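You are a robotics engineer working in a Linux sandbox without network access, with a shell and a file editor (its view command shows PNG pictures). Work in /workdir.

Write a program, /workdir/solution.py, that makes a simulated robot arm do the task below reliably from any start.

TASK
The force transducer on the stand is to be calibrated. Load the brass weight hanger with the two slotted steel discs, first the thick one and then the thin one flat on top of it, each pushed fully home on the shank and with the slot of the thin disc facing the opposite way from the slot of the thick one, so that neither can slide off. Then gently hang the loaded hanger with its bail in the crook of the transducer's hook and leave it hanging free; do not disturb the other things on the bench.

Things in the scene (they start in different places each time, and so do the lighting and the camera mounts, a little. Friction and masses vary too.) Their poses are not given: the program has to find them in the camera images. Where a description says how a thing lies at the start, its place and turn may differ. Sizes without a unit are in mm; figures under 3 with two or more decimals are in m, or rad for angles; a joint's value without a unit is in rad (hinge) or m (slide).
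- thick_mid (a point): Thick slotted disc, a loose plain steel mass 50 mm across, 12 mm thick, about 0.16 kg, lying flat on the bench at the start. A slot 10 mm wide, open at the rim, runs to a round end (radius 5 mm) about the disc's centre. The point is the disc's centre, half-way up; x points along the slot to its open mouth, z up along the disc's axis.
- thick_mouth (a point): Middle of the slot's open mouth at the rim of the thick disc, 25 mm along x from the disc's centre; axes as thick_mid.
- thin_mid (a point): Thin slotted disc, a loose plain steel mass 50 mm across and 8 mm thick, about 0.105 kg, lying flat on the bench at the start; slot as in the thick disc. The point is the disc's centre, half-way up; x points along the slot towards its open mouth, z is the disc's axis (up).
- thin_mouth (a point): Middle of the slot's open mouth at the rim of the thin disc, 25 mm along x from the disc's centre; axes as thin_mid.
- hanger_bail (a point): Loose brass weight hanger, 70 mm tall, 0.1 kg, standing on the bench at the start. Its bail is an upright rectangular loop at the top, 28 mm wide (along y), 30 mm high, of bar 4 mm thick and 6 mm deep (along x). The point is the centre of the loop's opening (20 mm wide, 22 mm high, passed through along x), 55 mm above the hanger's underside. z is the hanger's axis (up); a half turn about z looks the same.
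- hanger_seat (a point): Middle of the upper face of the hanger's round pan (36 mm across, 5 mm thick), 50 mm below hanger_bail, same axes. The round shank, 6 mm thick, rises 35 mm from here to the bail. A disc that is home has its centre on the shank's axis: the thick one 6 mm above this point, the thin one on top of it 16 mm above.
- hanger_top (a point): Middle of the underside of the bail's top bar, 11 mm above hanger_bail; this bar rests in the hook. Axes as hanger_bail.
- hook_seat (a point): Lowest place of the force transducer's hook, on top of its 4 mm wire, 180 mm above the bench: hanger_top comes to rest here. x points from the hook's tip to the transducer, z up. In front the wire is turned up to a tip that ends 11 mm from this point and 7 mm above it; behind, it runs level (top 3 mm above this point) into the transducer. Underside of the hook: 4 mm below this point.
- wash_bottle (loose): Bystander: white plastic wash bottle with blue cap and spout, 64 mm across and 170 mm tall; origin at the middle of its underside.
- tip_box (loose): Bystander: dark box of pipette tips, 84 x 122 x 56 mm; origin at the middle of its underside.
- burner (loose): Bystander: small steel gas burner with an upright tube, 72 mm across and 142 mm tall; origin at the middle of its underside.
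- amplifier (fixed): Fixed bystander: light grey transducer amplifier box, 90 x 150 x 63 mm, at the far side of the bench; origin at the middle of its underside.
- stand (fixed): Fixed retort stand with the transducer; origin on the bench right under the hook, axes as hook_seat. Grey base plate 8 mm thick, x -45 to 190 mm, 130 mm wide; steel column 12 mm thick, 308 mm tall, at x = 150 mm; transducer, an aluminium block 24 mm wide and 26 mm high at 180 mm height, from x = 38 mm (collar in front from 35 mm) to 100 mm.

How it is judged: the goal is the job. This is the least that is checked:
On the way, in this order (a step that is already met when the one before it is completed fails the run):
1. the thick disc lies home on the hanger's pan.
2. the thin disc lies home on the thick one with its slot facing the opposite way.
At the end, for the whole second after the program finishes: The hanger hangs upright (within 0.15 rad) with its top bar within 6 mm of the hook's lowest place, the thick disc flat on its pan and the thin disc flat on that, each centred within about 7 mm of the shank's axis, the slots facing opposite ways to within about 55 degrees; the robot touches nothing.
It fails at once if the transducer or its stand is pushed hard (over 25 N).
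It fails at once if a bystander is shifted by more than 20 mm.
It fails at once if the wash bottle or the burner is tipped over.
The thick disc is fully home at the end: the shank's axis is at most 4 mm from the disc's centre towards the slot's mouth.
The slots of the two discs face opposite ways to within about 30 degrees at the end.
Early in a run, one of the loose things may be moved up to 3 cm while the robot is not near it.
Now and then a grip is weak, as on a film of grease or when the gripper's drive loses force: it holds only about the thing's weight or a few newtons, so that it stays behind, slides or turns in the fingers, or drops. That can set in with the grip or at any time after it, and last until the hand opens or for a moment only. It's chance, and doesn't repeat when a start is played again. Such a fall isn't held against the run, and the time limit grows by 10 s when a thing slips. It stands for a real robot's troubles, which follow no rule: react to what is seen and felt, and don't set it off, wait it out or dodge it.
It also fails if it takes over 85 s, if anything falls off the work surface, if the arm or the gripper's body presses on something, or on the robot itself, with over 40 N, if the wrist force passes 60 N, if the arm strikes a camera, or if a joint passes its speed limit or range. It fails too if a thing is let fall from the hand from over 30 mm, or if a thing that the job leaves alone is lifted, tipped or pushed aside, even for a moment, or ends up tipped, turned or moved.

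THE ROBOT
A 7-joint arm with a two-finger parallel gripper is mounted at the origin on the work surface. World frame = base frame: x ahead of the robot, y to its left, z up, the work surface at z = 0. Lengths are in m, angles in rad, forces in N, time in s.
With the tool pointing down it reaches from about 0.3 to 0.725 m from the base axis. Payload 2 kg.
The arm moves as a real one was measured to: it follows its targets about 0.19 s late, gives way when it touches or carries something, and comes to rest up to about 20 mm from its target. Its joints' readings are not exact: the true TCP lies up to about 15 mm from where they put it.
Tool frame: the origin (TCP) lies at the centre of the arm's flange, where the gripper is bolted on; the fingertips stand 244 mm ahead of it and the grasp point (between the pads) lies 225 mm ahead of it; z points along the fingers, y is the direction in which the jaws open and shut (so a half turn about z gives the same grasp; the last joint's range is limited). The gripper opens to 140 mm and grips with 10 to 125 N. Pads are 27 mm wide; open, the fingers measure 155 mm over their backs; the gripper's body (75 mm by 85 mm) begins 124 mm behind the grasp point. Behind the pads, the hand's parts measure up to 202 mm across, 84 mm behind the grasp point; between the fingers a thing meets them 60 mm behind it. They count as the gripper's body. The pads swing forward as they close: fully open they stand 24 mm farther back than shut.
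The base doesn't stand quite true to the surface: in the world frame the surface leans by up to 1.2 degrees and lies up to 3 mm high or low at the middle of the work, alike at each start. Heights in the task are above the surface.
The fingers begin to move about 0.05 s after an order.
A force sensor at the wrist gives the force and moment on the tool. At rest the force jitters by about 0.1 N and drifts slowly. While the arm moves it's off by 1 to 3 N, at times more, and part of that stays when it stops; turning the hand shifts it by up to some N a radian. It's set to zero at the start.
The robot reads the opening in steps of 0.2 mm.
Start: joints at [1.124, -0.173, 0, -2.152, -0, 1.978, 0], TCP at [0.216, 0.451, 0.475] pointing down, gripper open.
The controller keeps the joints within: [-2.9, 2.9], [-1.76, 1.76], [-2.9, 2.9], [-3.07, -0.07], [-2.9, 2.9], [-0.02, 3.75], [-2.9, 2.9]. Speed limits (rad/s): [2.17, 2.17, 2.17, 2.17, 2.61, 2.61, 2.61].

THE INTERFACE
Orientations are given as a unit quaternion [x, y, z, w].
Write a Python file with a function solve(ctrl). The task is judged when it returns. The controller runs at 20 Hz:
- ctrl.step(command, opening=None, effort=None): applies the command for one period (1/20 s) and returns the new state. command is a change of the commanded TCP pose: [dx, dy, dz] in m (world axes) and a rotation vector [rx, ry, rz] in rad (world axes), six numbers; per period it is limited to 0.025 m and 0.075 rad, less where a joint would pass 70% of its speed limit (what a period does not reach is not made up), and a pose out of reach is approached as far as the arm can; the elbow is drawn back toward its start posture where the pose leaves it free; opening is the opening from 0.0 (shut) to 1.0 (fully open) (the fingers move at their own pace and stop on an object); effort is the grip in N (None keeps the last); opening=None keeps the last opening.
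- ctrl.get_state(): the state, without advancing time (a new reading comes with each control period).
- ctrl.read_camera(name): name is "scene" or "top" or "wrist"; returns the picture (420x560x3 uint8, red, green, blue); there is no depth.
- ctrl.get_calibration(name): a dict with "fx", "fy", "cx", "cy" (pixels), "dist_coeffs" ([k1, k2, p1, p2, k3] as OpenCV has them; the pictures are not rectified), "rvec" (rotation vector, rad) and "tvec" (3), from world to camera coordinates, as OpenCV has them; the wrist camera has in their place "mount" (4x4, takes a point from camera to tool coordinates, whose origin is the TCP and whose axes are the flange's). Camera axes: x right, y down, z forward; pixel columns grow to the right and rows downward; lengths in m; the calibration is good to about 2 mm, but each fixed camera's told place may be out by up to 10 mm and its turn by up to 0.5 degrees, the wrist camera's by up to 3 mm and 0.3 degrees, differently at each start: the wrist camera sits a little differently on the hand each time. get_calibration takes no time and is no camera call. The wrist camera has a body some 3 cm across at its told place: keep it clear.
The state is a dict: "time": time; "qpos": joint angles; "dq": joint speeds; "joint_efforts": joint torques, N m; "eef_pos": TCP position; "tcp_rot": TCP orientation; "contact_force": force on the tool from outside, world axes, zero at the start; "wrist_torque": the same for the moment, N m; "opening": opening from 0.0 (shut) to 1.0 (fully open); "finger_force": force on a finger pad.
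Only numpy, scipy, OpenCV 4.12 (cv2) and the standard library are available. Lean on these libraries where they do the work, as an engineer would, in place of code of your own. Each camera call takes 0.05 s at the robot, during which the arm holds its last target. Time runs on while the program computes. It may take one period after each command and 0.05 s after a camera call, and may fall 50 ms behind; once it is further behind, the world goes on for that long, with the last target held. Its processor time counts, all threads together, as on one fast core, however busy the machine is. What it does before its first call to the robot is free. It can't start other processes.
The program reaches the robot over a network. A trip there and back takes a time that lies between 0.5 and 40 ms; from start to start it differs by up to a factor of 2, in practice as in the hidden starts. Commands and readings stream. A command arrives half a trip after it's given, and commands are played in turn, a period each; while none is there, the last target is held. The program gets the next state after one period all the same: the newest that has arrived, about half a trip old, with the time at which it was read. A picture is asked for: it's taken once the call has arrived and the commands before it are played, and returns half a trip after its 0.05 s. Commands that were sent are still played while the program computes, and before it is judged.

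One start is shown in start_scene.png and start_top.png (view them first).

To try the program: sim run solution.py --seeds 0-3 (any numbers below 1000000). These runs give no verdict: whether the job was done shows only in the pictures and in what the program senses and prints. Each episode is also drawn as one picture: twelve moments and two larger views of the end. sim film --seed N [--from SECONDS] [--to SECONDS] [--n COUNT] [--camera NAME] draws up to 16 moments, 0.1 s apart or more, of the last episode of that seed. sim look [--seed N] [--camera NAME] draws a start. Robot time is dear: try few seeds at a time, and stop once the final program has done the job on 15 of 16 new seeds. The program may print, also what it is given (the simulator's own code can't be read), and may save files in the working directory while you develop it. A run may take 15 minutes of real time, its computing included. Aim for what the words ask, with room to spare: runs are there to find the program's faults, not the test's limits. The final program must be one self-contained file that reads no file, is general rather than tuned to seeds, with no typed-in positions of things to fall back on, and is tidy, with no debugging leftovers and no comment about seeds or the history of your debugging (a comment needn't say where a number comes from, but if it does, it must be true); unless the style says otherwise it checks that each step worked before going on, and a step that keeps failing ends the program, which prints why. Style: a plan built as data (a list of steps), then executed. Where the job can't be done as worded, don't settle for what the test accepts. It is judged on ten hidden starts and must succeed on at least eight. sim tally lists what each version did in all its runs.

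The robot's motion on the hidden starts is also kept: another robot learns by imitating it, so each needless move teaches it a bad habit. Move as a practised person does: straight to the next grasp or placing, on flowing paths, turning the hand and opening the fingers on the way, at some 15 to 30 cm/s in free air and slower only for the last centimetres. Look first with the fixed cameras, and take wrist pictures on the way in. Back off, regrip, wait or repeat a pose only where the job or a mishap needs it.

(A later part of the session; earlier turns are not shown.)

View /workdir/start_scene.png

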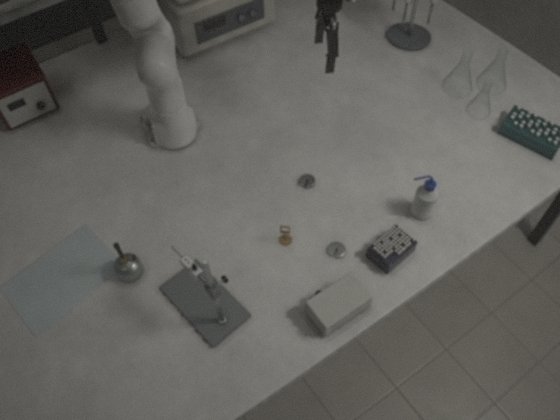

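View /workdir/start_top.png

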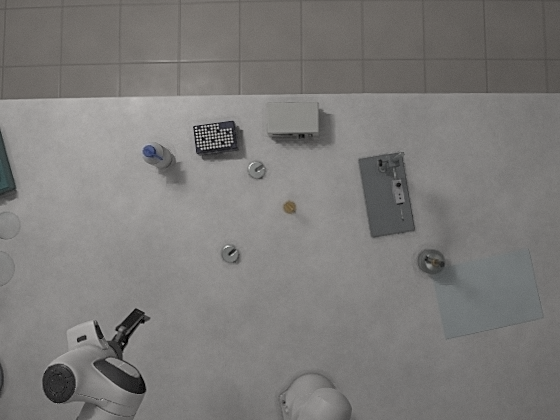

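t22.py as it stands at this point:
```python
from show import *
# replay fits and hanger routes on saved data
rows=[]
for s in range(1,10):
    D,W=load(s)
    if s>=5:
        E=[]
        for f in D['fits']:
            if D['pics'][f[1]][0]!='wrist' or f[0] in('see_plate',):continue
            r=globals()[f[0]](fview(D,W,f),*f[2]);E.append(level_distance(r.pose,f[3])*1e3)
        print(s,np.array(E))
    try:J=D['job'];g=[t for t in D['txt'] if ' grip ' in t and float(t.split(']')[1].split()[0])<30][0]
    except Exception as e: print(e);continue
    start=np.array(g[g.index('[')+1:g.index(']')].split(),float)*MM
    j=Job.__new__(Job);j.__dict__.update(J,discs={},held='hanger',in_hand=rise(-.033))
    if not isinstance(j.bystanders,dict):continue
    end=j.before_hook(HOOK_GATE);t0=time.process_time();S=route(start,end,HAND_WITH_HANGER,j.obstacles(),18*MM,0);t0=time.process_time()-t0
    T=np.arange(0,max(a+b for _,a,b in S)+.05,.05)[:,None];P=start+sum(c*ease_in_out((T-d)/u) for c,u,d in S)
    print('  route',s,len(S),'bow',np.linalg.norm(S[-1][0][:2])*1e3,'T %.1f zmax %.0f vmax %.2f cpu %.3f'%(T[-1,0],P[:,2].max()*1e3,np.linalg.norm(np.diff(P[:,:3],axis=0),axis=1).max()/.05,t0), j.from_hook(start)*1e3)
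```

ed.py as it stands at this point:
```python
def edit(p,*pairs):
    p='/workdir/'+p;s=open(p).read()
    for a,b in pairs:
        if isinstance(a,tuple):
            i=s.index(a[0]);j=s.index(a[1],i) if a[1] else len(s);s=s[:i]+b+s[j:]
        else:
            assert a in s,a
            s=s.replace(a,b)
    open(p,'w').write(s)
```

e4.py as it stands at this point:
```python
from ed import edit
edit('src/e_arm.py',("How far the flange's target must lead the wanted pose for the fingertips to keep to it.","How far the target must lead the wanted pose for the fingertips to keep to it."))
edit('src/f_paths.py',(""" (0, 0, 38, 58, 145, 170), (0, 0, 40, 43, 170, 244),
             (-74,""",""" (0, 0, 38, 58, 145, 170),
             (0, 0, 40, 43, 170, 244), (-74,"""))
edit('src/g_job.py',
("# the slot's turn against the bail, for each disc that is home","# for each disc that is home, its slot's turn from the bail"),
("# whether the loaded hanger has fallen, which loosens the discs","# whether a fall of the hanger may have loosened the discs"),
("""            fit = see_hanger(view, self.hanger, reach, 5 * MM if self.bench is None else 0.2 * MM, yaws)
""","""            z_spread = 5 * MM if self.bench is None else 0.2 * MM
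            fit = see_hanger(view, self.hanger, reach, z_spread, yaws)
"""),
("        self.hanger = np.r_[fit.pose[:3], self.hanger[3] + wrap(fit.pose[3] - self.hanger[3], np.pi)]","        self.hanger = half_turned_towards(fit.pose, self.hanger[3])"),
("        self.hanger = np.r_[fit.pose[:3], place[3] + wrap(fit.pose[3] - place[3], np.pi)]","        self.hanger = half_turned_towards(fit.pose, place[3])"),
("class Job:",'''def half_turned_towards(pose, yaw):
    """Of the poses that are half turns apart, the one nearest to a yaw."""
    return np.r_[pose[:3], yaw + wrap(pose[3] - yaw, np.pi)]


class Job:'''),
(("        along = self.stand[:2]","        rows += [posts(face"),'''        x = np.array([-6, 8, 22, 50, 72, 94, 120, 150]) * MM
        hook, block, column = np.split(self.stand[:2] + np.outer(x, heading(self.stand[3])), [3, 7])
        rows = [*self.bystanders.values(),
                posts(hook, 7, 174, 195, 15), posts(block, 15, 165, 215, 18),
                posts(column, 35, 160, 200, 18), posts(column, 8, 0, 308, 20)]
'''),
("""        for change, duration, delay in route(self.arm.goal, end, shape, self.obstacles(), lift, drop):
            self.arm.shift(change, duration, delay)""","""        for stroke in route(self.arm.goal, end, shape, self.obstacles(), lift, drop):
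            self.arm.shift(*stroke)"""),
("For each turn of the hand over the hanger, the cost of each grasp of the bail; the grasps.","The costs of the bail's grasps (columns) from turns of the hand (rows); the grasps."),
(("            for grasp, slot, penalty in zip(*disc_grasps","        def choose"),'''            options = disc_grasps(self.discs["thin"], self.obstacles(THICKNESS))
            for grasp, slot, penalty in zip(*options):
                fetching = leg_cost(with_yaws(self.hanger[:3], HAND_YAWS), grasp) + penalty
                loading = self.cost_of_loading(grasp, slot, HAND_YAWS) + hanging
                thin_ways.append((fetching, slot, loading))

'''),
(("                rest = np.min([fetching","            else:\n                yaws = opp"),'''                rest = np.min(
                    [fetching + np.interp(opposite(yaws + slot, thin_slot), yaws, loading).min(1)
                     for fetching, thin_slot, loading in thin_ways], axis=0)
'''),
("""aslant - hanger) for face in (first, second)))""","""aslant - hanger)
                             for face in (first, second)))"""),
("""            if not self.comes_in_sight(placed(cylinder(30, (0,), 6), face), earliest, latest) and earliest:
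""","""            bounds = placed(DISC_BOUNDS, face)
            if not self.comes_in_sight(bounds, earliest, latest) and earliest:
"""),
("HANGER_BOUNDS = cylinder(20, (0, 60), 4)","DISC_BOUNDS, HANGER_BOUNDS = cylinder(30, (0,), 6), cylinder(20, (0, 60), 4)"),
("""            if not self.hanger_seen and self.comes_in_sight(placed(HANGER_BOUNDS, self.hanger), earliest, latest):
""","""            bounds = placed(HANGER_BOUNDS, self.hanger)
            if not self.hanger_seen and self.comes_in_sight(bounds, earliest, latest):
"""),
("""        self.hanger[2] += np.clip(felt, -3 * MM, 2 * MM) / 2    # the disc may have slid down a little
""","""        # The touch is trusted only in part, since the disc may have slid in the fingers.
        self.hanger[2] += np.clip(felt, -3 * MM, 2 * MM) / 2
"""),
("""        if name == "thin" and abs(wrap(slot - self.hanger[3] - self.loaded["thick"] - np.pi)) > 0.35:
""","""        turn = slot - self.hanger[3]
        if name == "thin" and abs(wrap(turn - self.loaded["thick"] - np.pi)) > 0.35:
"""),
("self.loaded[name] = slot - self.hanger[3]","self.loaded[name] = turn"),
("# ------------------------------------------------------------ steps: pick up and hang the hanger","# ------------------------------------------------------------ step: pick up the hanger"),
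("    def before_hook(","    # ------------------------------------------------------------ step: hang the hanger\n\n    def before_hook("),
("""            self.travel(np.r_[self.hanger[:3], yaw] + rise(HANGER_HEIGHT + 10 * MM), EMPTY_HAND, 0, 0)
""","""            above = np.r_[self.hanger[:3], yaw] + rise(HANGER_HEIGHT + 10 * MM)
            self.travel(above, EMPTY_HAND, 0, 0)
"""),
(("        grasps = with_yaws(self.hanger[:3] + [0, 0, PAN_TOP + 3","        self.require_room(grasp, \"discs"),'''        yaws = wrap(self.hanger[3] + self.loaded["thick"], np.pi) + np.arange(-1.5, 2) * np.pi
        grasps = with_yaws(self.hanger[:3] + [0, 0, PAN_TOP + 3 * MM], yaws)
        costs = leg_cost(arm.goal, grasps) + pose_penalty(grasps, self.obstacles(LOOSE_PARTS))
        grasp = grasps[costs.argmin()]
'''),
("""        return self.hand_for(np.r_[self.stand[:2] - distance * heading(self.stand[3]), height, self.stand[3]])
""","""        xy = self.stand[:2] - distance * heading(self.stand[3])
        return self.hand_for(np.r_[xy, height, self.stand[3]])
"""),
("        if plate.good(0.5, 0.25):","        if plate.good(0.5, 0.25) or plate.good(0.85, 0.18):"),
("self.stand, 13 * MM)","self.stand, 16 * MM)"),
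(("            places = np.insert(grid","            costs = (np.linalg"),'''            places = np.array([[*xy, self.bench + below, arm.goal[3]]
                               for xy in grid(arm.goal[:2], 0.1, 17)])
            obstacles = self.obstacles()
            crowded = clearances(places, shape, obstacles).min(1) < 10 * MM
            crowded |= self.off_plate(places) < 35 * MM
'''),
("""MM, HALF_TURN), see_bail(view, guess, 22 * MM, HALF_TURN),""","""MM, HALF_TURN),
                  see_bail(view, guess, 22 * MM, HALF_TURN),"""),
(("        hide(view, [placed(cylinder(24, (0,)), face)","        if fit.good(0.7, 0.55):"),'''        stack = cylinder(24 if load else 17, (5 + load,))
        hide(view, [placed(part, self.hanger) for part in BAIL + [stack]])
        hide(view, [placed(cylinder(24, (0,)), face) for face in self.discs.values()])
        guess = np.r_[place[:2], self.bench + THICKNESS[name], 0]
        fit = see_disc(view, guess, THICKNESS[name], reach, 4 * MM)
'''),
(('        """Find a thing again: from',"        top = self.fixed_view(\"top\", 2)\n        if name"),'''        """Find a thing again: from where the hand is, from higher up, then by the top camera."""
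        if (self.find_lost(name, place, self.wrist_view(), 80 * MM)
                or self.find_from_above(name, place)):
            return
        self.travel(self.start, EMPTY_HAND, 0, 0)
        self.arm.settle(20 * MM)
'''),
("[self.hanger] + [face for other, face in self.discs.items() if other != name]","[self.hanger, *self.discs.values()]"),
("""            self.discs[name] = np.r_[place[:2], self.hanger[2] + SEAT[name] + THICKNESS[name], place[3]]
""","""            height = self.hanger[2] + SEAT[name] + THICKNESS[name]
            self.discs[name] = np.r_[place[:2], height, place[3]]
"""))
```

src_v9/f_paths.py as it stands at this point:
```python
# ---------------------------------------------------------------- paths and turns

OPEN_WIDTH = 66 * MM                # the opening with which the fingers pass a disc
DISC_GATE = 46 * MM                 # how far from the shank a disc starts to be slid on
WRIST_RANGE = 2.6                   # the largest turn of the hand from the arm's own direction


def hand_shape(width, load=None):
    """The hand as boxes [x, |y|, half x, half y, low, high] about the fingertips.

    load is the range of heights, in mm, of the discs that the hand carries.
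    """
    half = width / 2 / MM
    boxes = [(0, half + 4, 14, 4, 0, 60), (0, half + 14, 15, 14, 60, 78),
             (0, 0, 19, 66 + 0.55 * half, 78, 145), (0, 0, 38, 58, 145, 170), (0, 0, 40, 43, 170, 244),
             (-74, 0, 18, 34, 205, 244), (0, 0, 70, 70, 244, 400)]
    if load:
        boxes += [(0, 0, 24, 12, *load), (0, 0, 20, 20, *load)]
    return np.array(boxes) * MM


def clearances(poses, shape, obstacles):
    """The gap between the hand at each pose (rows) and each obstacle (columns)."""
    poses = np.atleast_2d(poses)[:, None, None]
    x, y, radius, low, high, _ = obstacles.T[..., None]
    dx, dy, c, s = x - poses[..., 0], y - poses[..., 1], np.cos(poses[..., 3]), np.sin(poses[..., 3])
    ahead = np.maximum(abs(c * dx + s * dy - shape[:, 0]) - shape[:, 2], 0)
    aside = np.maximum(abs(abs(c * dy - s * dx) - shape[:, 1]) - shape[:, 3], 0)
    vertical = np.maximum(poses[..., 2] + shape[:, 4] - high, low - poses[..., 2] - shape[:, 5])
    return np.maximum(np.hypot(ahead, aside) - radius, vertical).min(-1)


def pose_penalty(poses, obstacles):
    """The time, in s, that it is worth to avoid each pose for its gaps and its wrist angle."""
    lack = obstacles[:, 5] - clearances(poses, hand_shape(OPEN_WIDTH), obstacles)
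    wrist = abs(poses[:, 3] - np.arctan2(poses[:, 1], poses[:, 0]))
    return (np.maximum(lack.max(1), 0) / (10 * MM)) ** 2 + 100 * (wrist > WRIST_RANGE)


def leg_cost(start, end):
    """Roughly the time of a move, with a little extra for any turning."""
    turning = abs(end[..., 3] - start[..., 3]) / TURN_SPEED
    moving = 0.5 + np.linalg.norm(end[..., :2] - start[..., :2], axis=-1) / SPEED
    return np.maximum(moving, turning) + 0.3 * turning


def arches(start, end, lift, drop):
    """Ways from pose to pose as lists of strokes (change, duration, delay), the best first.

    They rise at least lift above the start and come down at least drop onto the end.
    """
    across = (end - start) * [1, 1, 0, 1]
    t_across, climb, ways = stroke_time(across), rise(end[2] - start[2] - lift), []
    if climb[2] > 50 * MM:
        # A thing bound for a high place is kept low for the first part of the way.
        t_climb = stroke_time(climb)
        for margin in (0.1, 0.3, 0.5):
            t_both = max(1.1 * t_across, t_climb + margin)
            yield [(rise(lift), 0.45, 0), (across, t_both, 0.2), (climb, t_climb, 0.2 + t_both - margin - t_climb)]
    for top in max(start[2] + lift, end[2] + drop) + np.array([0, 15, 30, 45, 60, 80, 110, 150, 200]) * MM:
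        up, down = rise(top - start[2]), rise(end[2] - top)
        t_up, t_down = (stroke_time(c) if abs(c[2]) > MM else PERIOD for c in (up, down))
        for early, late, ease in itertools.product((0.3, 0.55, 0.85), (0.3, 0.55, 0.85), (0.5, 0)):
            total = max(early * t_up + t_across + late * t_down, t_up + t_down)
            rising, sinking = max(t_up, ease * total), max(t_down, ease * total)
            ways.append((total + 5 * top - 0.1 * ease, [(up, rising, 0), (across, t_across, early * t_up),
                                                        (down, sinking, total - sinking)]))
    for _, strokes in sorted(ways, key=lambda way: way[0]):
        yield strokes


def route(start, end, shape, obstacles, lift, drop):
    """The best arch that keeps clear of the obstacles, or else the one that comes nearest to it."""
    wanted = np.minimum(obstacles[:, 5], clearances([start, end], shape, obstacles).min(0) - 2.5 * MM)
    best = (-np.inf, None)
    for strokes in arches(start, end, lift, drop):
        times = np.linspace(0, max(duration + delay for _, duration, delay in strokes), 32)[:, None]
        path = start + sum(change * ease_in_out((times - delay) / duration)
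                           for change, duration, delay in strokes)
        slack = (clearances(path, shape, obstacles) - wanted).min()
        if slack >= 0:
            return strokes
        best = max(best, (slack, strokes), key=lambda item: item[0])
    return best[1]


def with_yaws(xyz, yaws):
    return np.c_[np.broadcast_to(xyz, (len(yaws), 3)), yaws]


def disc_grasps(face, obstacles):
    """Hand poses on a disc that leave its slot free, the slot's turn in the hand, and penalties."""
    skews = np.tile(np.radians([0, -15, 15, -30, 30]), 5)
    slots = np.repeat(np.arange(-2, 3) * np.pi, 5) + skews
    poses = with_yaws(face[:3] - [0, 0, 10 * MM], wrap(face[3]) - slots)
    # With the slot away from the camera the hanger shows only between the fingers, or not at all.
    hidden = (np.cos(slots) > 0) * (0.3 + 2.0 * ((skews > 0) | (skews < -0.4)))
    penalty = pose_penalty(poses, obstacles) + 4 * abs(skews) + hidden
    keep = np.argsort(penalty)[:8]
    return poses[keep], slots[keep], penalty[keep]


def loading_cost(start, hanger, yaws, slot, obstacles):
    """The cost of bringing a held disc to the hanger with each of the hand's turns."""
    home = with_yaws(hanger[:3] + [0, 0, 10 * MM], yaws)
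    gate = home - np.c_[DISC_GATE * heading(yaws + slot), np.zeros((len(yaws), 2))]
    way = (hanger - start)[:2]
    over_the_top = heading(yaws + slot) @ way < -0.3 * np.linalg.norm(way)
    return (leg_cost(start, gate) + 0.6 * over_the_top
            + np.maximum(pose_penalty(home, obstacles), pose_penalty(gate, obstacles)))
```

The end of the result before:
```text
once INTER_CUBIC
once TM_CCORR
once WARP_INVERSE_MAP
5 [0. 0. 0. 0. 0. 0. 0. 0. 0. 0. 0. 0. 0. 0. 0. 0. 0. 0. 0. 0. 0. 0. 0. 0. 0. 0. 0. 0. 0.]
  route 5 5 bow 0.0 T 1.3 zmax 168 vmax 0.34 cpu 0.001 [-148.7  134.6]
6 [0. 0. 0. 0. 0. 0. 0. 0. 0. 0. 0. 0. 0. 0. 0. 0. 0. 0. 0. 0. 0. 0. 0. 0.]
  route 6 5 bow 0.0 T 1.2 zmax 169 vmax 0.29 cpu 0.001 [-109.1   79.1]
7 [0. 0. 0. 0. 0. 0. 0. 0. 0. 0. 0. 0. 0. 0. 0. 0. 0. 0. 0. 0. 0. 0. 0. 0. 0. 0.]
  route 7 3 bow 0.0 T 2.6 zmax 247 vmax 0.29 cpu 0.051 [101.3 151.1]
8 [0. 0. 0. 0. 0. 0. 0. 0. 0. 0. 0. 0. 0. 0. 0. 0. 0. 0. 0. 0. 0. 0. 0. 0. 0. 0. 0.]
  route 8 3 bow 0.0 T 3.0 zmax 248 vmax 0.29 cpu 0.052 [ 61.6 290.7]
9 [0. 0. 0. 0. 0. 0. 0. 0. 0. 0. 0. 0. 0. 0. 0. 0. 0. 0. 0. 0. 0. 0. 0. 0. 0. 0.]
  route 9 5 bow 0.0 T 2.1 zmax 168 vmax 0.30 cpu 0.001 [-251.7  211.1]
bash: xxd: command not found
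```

```bash
cd /workdir && cat >> t22.py <<'E'
    if len(S)==3:
        ob=j.obstacles();w=np.minimum(ob[:,5],clearances([start,end],HAND_WITH_HANGER,ob).min(0)-2.5*MM)
        for S in ramps(start,end,18*MM):
            T=np.arange(0,max(a+b for _,a,b in S)+.05,.05)[:,None];P=start+sum(c*ease_in_out((T-d)/u) for c,u,d in S)
            c=clearances(P,HAND_WITH_HANGER,ob)-w;i,k=np.unravel_index(c.argmin(),c.shape);print('     %.1f'%(c.min()*1e3),j.from_hook(P[i])*1e3,P[i,2:]*1e3,j.from_hook(ob[k])*1e3,ob[k,2:]*1e3)
E
python3 t22.py | grep -v '^[0-9]'
```

```text
  route 5 5 bow 0.0 T 1.3 zmax 168 vmax 0.34 cpu 0.001 [-148.7  134.6]
  route 6 5 bow 0.0 T 1.2 zmax 169 vmax 0.29 cpu 0.001 [-109.1   79.1]
  route 7 3 bow 0.0 T 2.6 zmax 247 vmax 0.29 cpu 0.051 [101.3 151.1]
     -33.0 [15.8 64.6] [ 59.  979.1] [50. -0.] [ 15. 165. 215.  18.]
     -33.0 [15.8 64.6] [ 79.3 979.1] [50. -0.] [ 15. 165. 215.  18.]
     -33.0 [15.8 64.6] [121.8 979.1] [50. -0.] [ 15. 165. 215.  18.]
     -22.0 [-5.6 67.4] [  59. 1005.] [22. -0.] [  7. 174. 195.  15.]
     -22.0 [-5.6 67.4] [  66.4 1005. ] [22. -0.] [  7. 174. 195.  15.]
     -22.0 [-5.6 67.4] [ 102.8 1005. ] [22. -0.] [  7. 174. 195.  15.]
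     -20.6 [-39.3  59.1] [ 59.  927.7] [ 8. -0.] [  7. 174. 195.  15.]
     -20.6 [-39.3  59.1] [ 68.3 927.7] [ 8. -0.] [  7. 174. 195.  15.]
     -20.6 [-39.3  59.1] [106.  927.7] [ 8. -0.] [  7. 174. 195.  15.]
  route 8 3 bow 0.0 T 3.0 zmax 248 vmax 0.29 cpu 0.050 [ 61.6 290.7]
     -22.0 [-24.8  61.4] [ 72.2 154.8] [8. 0.] [  7. 174. 195.  15.]
     -20.9 [-24.8  61.4] [111.1 154.8] [8. 0.] [  7. 174. 195.  15.]
     -8.2 [-15.3  86.8] [122.2 308.1] [8. 0.] [  7. 174. 195.  15.]
     -18.9 [-46.5  60.7] [ 67.6 150.3] [-6.  0.] [  7. 174. 195.  15.]
     -18.9 [-46.5  60.7] [103.3 150.3] [-6.  0.] [  7. 174. 195.  15.]
     -4.8 [-42.8  76.3] [125.5 244.7] [8. 0.] [  7. 174. 195.  15.]
     -2.4 [-67.4  67.3] [ 61.2 190. ] [-6.  0.] [  7. 174. 195.  15.]
     -2.4 [-67.4  67.3] [ 85.7 190. ] [-6.  0.] [  7. 174. 195.  15.]
     -0.2 [-67.4  67.3] [128.7 190. ] [-6.  0.] [  7. 174. 195.  15.]
  route 9 5 bow 0.0 T 2.1 zmax 168 vmax 0.30 cpu 0.001 [-251.7  211.1]
```

```bash
cd /workdir && python3 - <<'E'
from ed import edit
edit('src/f_paths.py',(("    t_climb = stroke_time(climb)\n    for bow","\n\ndef arches"),'''    t_climb, forward = stroke_time(climb), np.r_[heading(end[3]), 0, 0]
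    for bow, margin in itertools.product((0, 15 * MM, 30 * MM), (0.1, 0.3, 0.5)):
        out = (min(across @ forward, 0) * (bow > 0) - bow) * forward
        t_both = max(1.1 * stroke_time(across), t_climb + margin, 1.6 * stroke_time(out))
        yield [(rise(lift), 0.45, 0), (climb, t_climb, 0.2 + t_both - margin - t_climb),
               (out, 0.6 * t_both, 0.2), (across - out - bow * forward, t_both, 0.2),
               (bow * forward, 0.5, t_both - 0.3)]
'''))
E
python3 t22.py | grep -v '^[0-9]'
```

```text
  route 5 5 bow 0.0 T 1.2 zmax 168 vmax 0.34 cpu 0.001 [-148.7  134.6]
  route 6 5 bow 0.0 T 1.1 zmax 169 vmax 0.29 cpu 0.001 [-109.1   79.1]
  route 7 5 bow 29.999999999999996 T 2.1 zmax 167 vmax 0.29 cpu 0.003 [101.3 151.1]
  route 8 5 bow 15.0 T 2.5 zmax 168 vmax 0.29 cpu 0.002 [ 61.6 290.7]
  route 9 5 bow 0.0 T 2.0 zmax 168 vmax 0.30 cpu 0.001 [-251.7  211.1]
```

```bash
cd /workdir && ls inject.json 2>/dev/null; cat src/*.py > solution.py; tail -c 5 solution.py | od -c | head -2; python3 -m pyflakes solution.py; awk 'length>100' solution.py; cat ends.py; sim run solution.py --seeds 100-103
```

```text
0000000   k   .   "   )  \n
0000005
import sys,glob,cv2,numpy as np,os
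T=[]
for s in sys.argv[1:]:
    f=max(glob.glob(f'pics/film_*_{s}.png'),key=os.path.getmtime);im=cv2.imread(f)
    a=cv2.resize(im[860:1085,160:385],(450,450),interpolation=cv2.INTER_CUBIC)[:,60:390];a=np.hstack([(a*1.25).clip(0,255).astype('u1'),np.vstack([im[:225,10:280],im[450:675,910:1180]])]);cv2.putText(a,s,(3,22),0,.8,(0,0,255),2);T.append(a)
T+=[T[0]*0]*(-len(T)%3);cv2.imwrite('pics/r.png',np.vstack([np.hstack(T[i:i+3]) for i in range(0,len(T),3)]))
seed 100: ran (22.72 s, 0.34 s of it while the program computed)
  peaks (forces smoothed over 0.04 s; joint_speed as a share of its limit): {'wrist_N': 13.42, 'joint_speed': 0.66}
  printed:
    The loaded hanger hangs in the hook.
seed 101: ran (25.04 s, 0.37 s of it while the program computed)
  peaks (forces smoothed over 0.04 s; joint_speed as a share of its limit): {'wrist_N': 9.43, 'joint_speed': 0.61}
  printed:
    The loaded hanger hangs in the hook.
seed 102: ran (21.82 s, 0.34 s of it while the program computed)
  peaks (forces smoothed over 0.04 s; joint_speed as a share of its limit): {'wrist_N': 9.75, 'joint_speed': 0.47}
  printed:
    The loaded hanger hangs in the hook.
seed 103: ran (26.6 s, 0.35 s of it while the program computed)
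  peaks (forces smoothed over 0.04 s; joint_speed as a share of its limit): {'wrist_N': 8.72, 'joint_speed': 0.48}
  printed:
    The loaded hanger hangs in the hook.
seed 100 drawn, picture: /workdir/pics/film_23_100.png
seed 101 drawn, picture: /workdir/pics/film_23_101.png
seed 102 drawn, picture: /workdir/pics/film_23_102.png
seed 103 drawn, picture: /workdir/pics/film_23_103.png
4 run
```

View /workdir/pics/film_23_103.png

```bash
cd /workdir && python3 ends.py 100 101 102 103; sim tally | tail -2
```

View /workdir/pics/r.png

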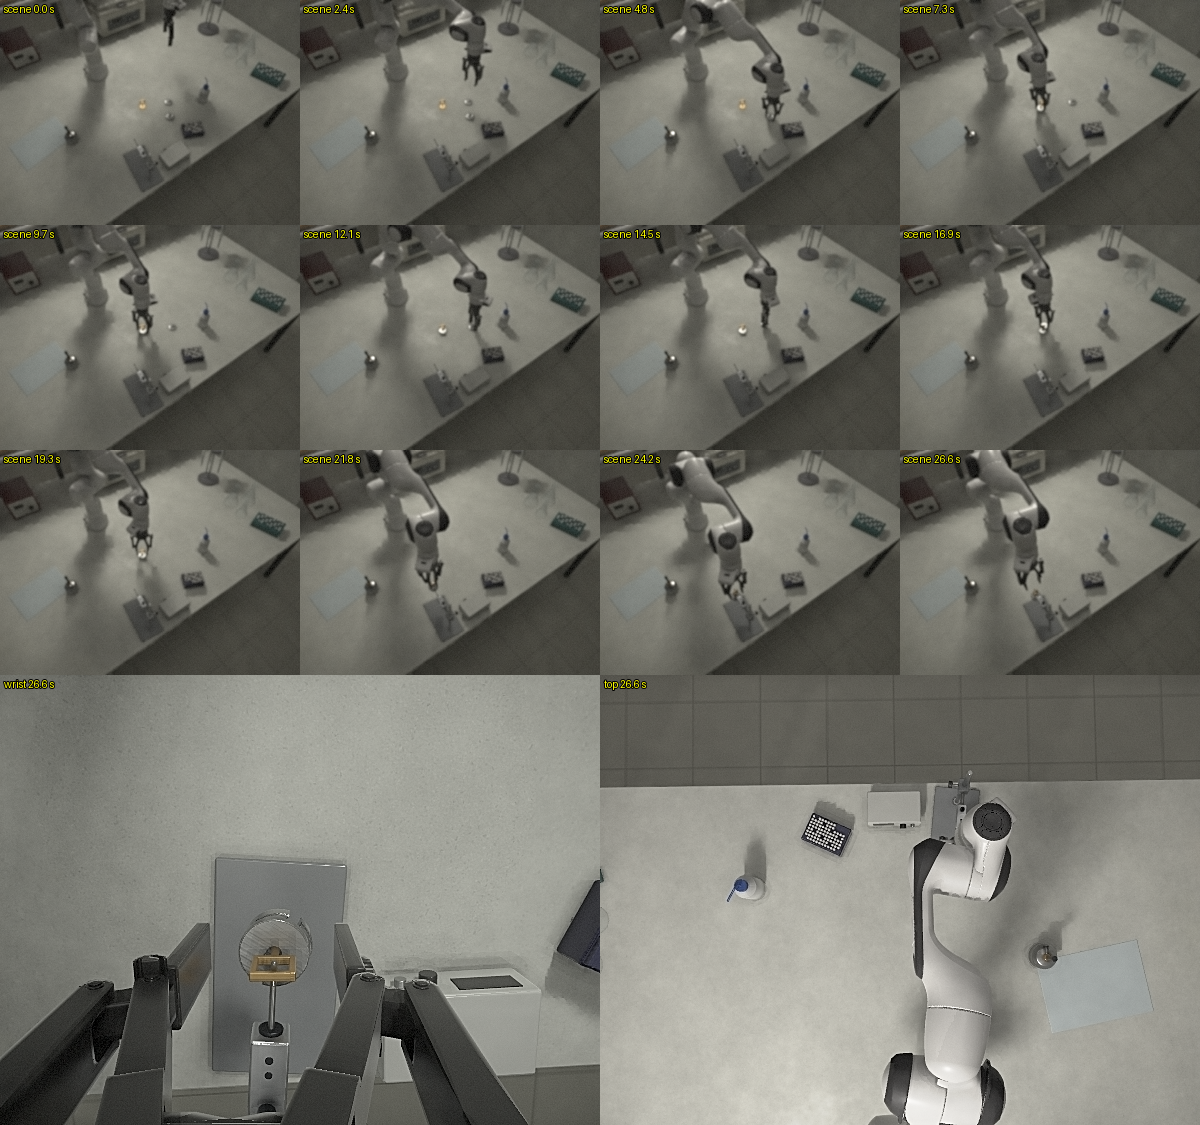

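```text
version 9, dev.py: 5 runs, on seeds 5-9; peak wrist force 10 N, highest fall 2 mm, largest shift of a thing to be left alone 0 mm
version 10, solution.py as it stands: 4 runs, on seeds 100-103; peak wrist force 13 N, highest fall 0 mm, largest shift of a thing to be left alone 0 mm
```

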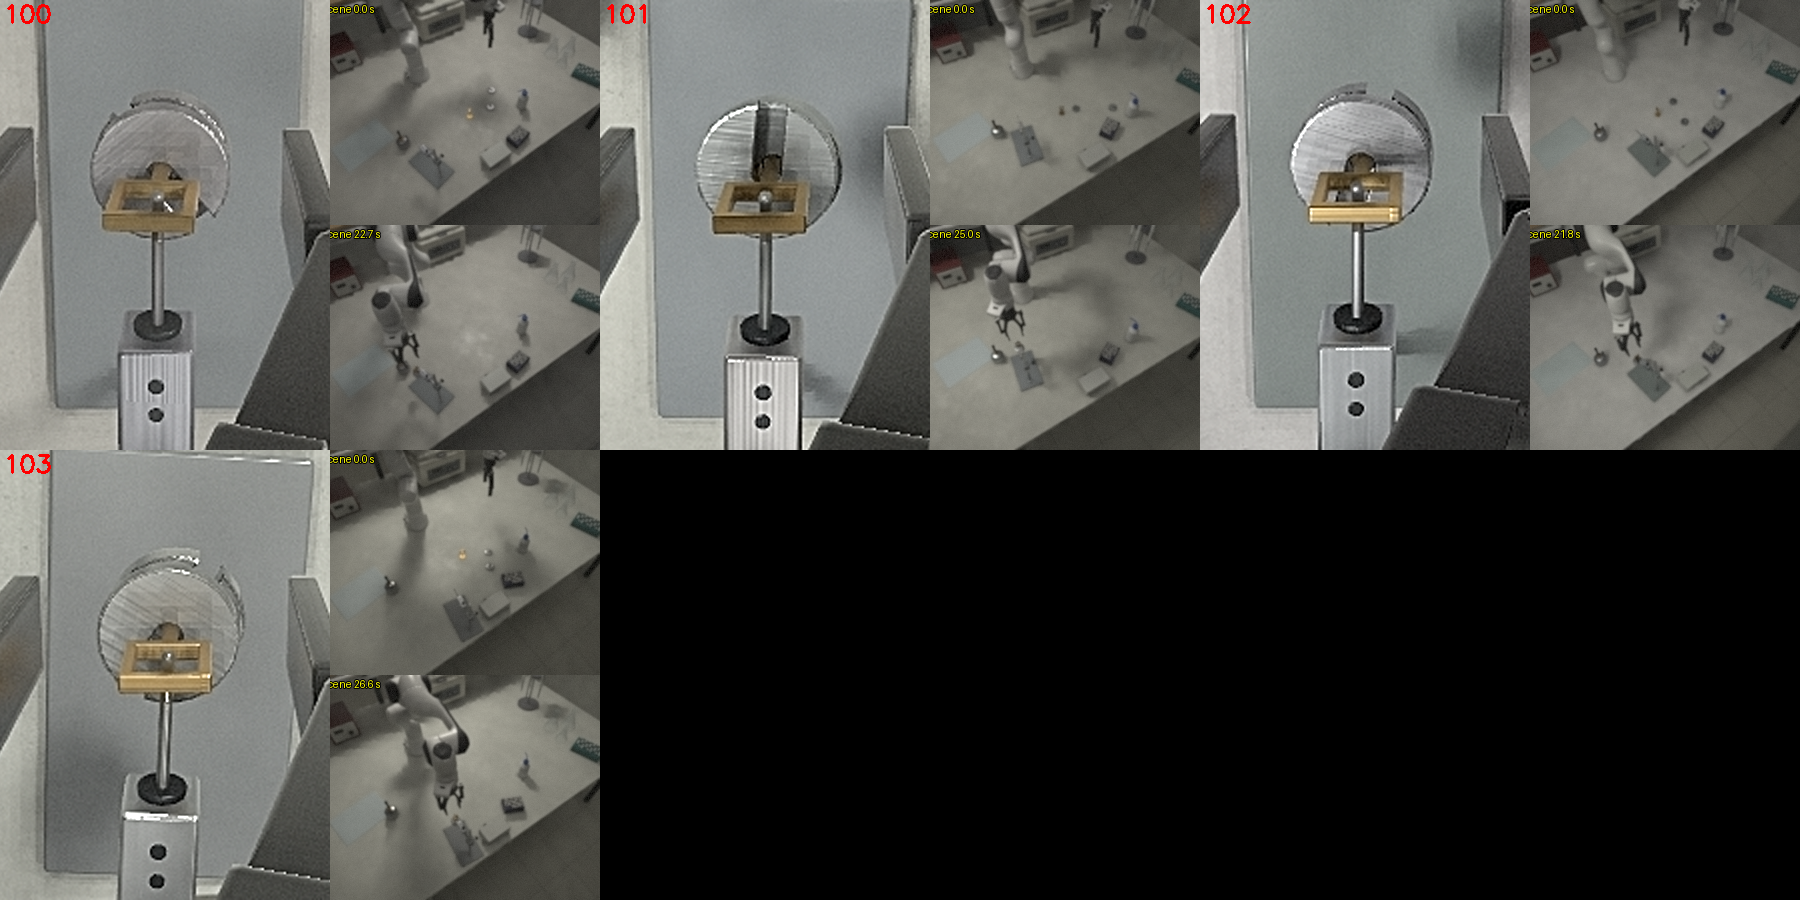

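```bash
cd /workdir && sim run solution.py --seeds 104-107 | grep -v drawn; python3 ends.py 104 105 106 107; sim tally | tail -1
```

View /workdir/pics/r.png

```text
seed 104: ran (27.02 s, 0.4 s of it while the program computed)
  peaks (forces smoothed over 0.04 s; joint_speed as a share of its limit): {'wrist_N': 8.72, 'joint_speed': 0.46}
  printed:
    The loaded hanger hangs in the hook.
seed 105: ran (23.08 s, 0.37 s of it while the program computed)
  peaks (forces smoothed over 0.04 s; joint_speed as a share of its limit): {'wrist_N': 12.55, 'joint_speed': 0.52}
  printed:
    The loaded hanger hangs in the hook.
seed 106: ran (27.15 s, 0.37 s of it while the program computed)
  peaks (forces smoothed over 0.04 s; joint_speed as a share of its limit): {'wrist_N': 8.94, 'joint_speed': 0.45}
  printed:
    Could not load the thin disc: the thing slipped out of the fingers.
    The loaded hanger hangs in the hook.
seed 107: ran (25.1 s, 0.33 s of it while the program computed)
  peaks (forces smoothed over 0.04 s; joint_speed as a share of its limit): {'wrist_N': 8.77, 'joint_speed': 0.42}
  printed:
    Could not load the thin disc: the thing slipped out of the fingers.
    The loaded hanger hangs in the hook.
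4 run
version 10, solution.py as it stands: 8 runs, on seeds 100-107; peak wrist force 13 N, highest fall 6 mm, largest shift of a thing to be left alone 0 mm
```

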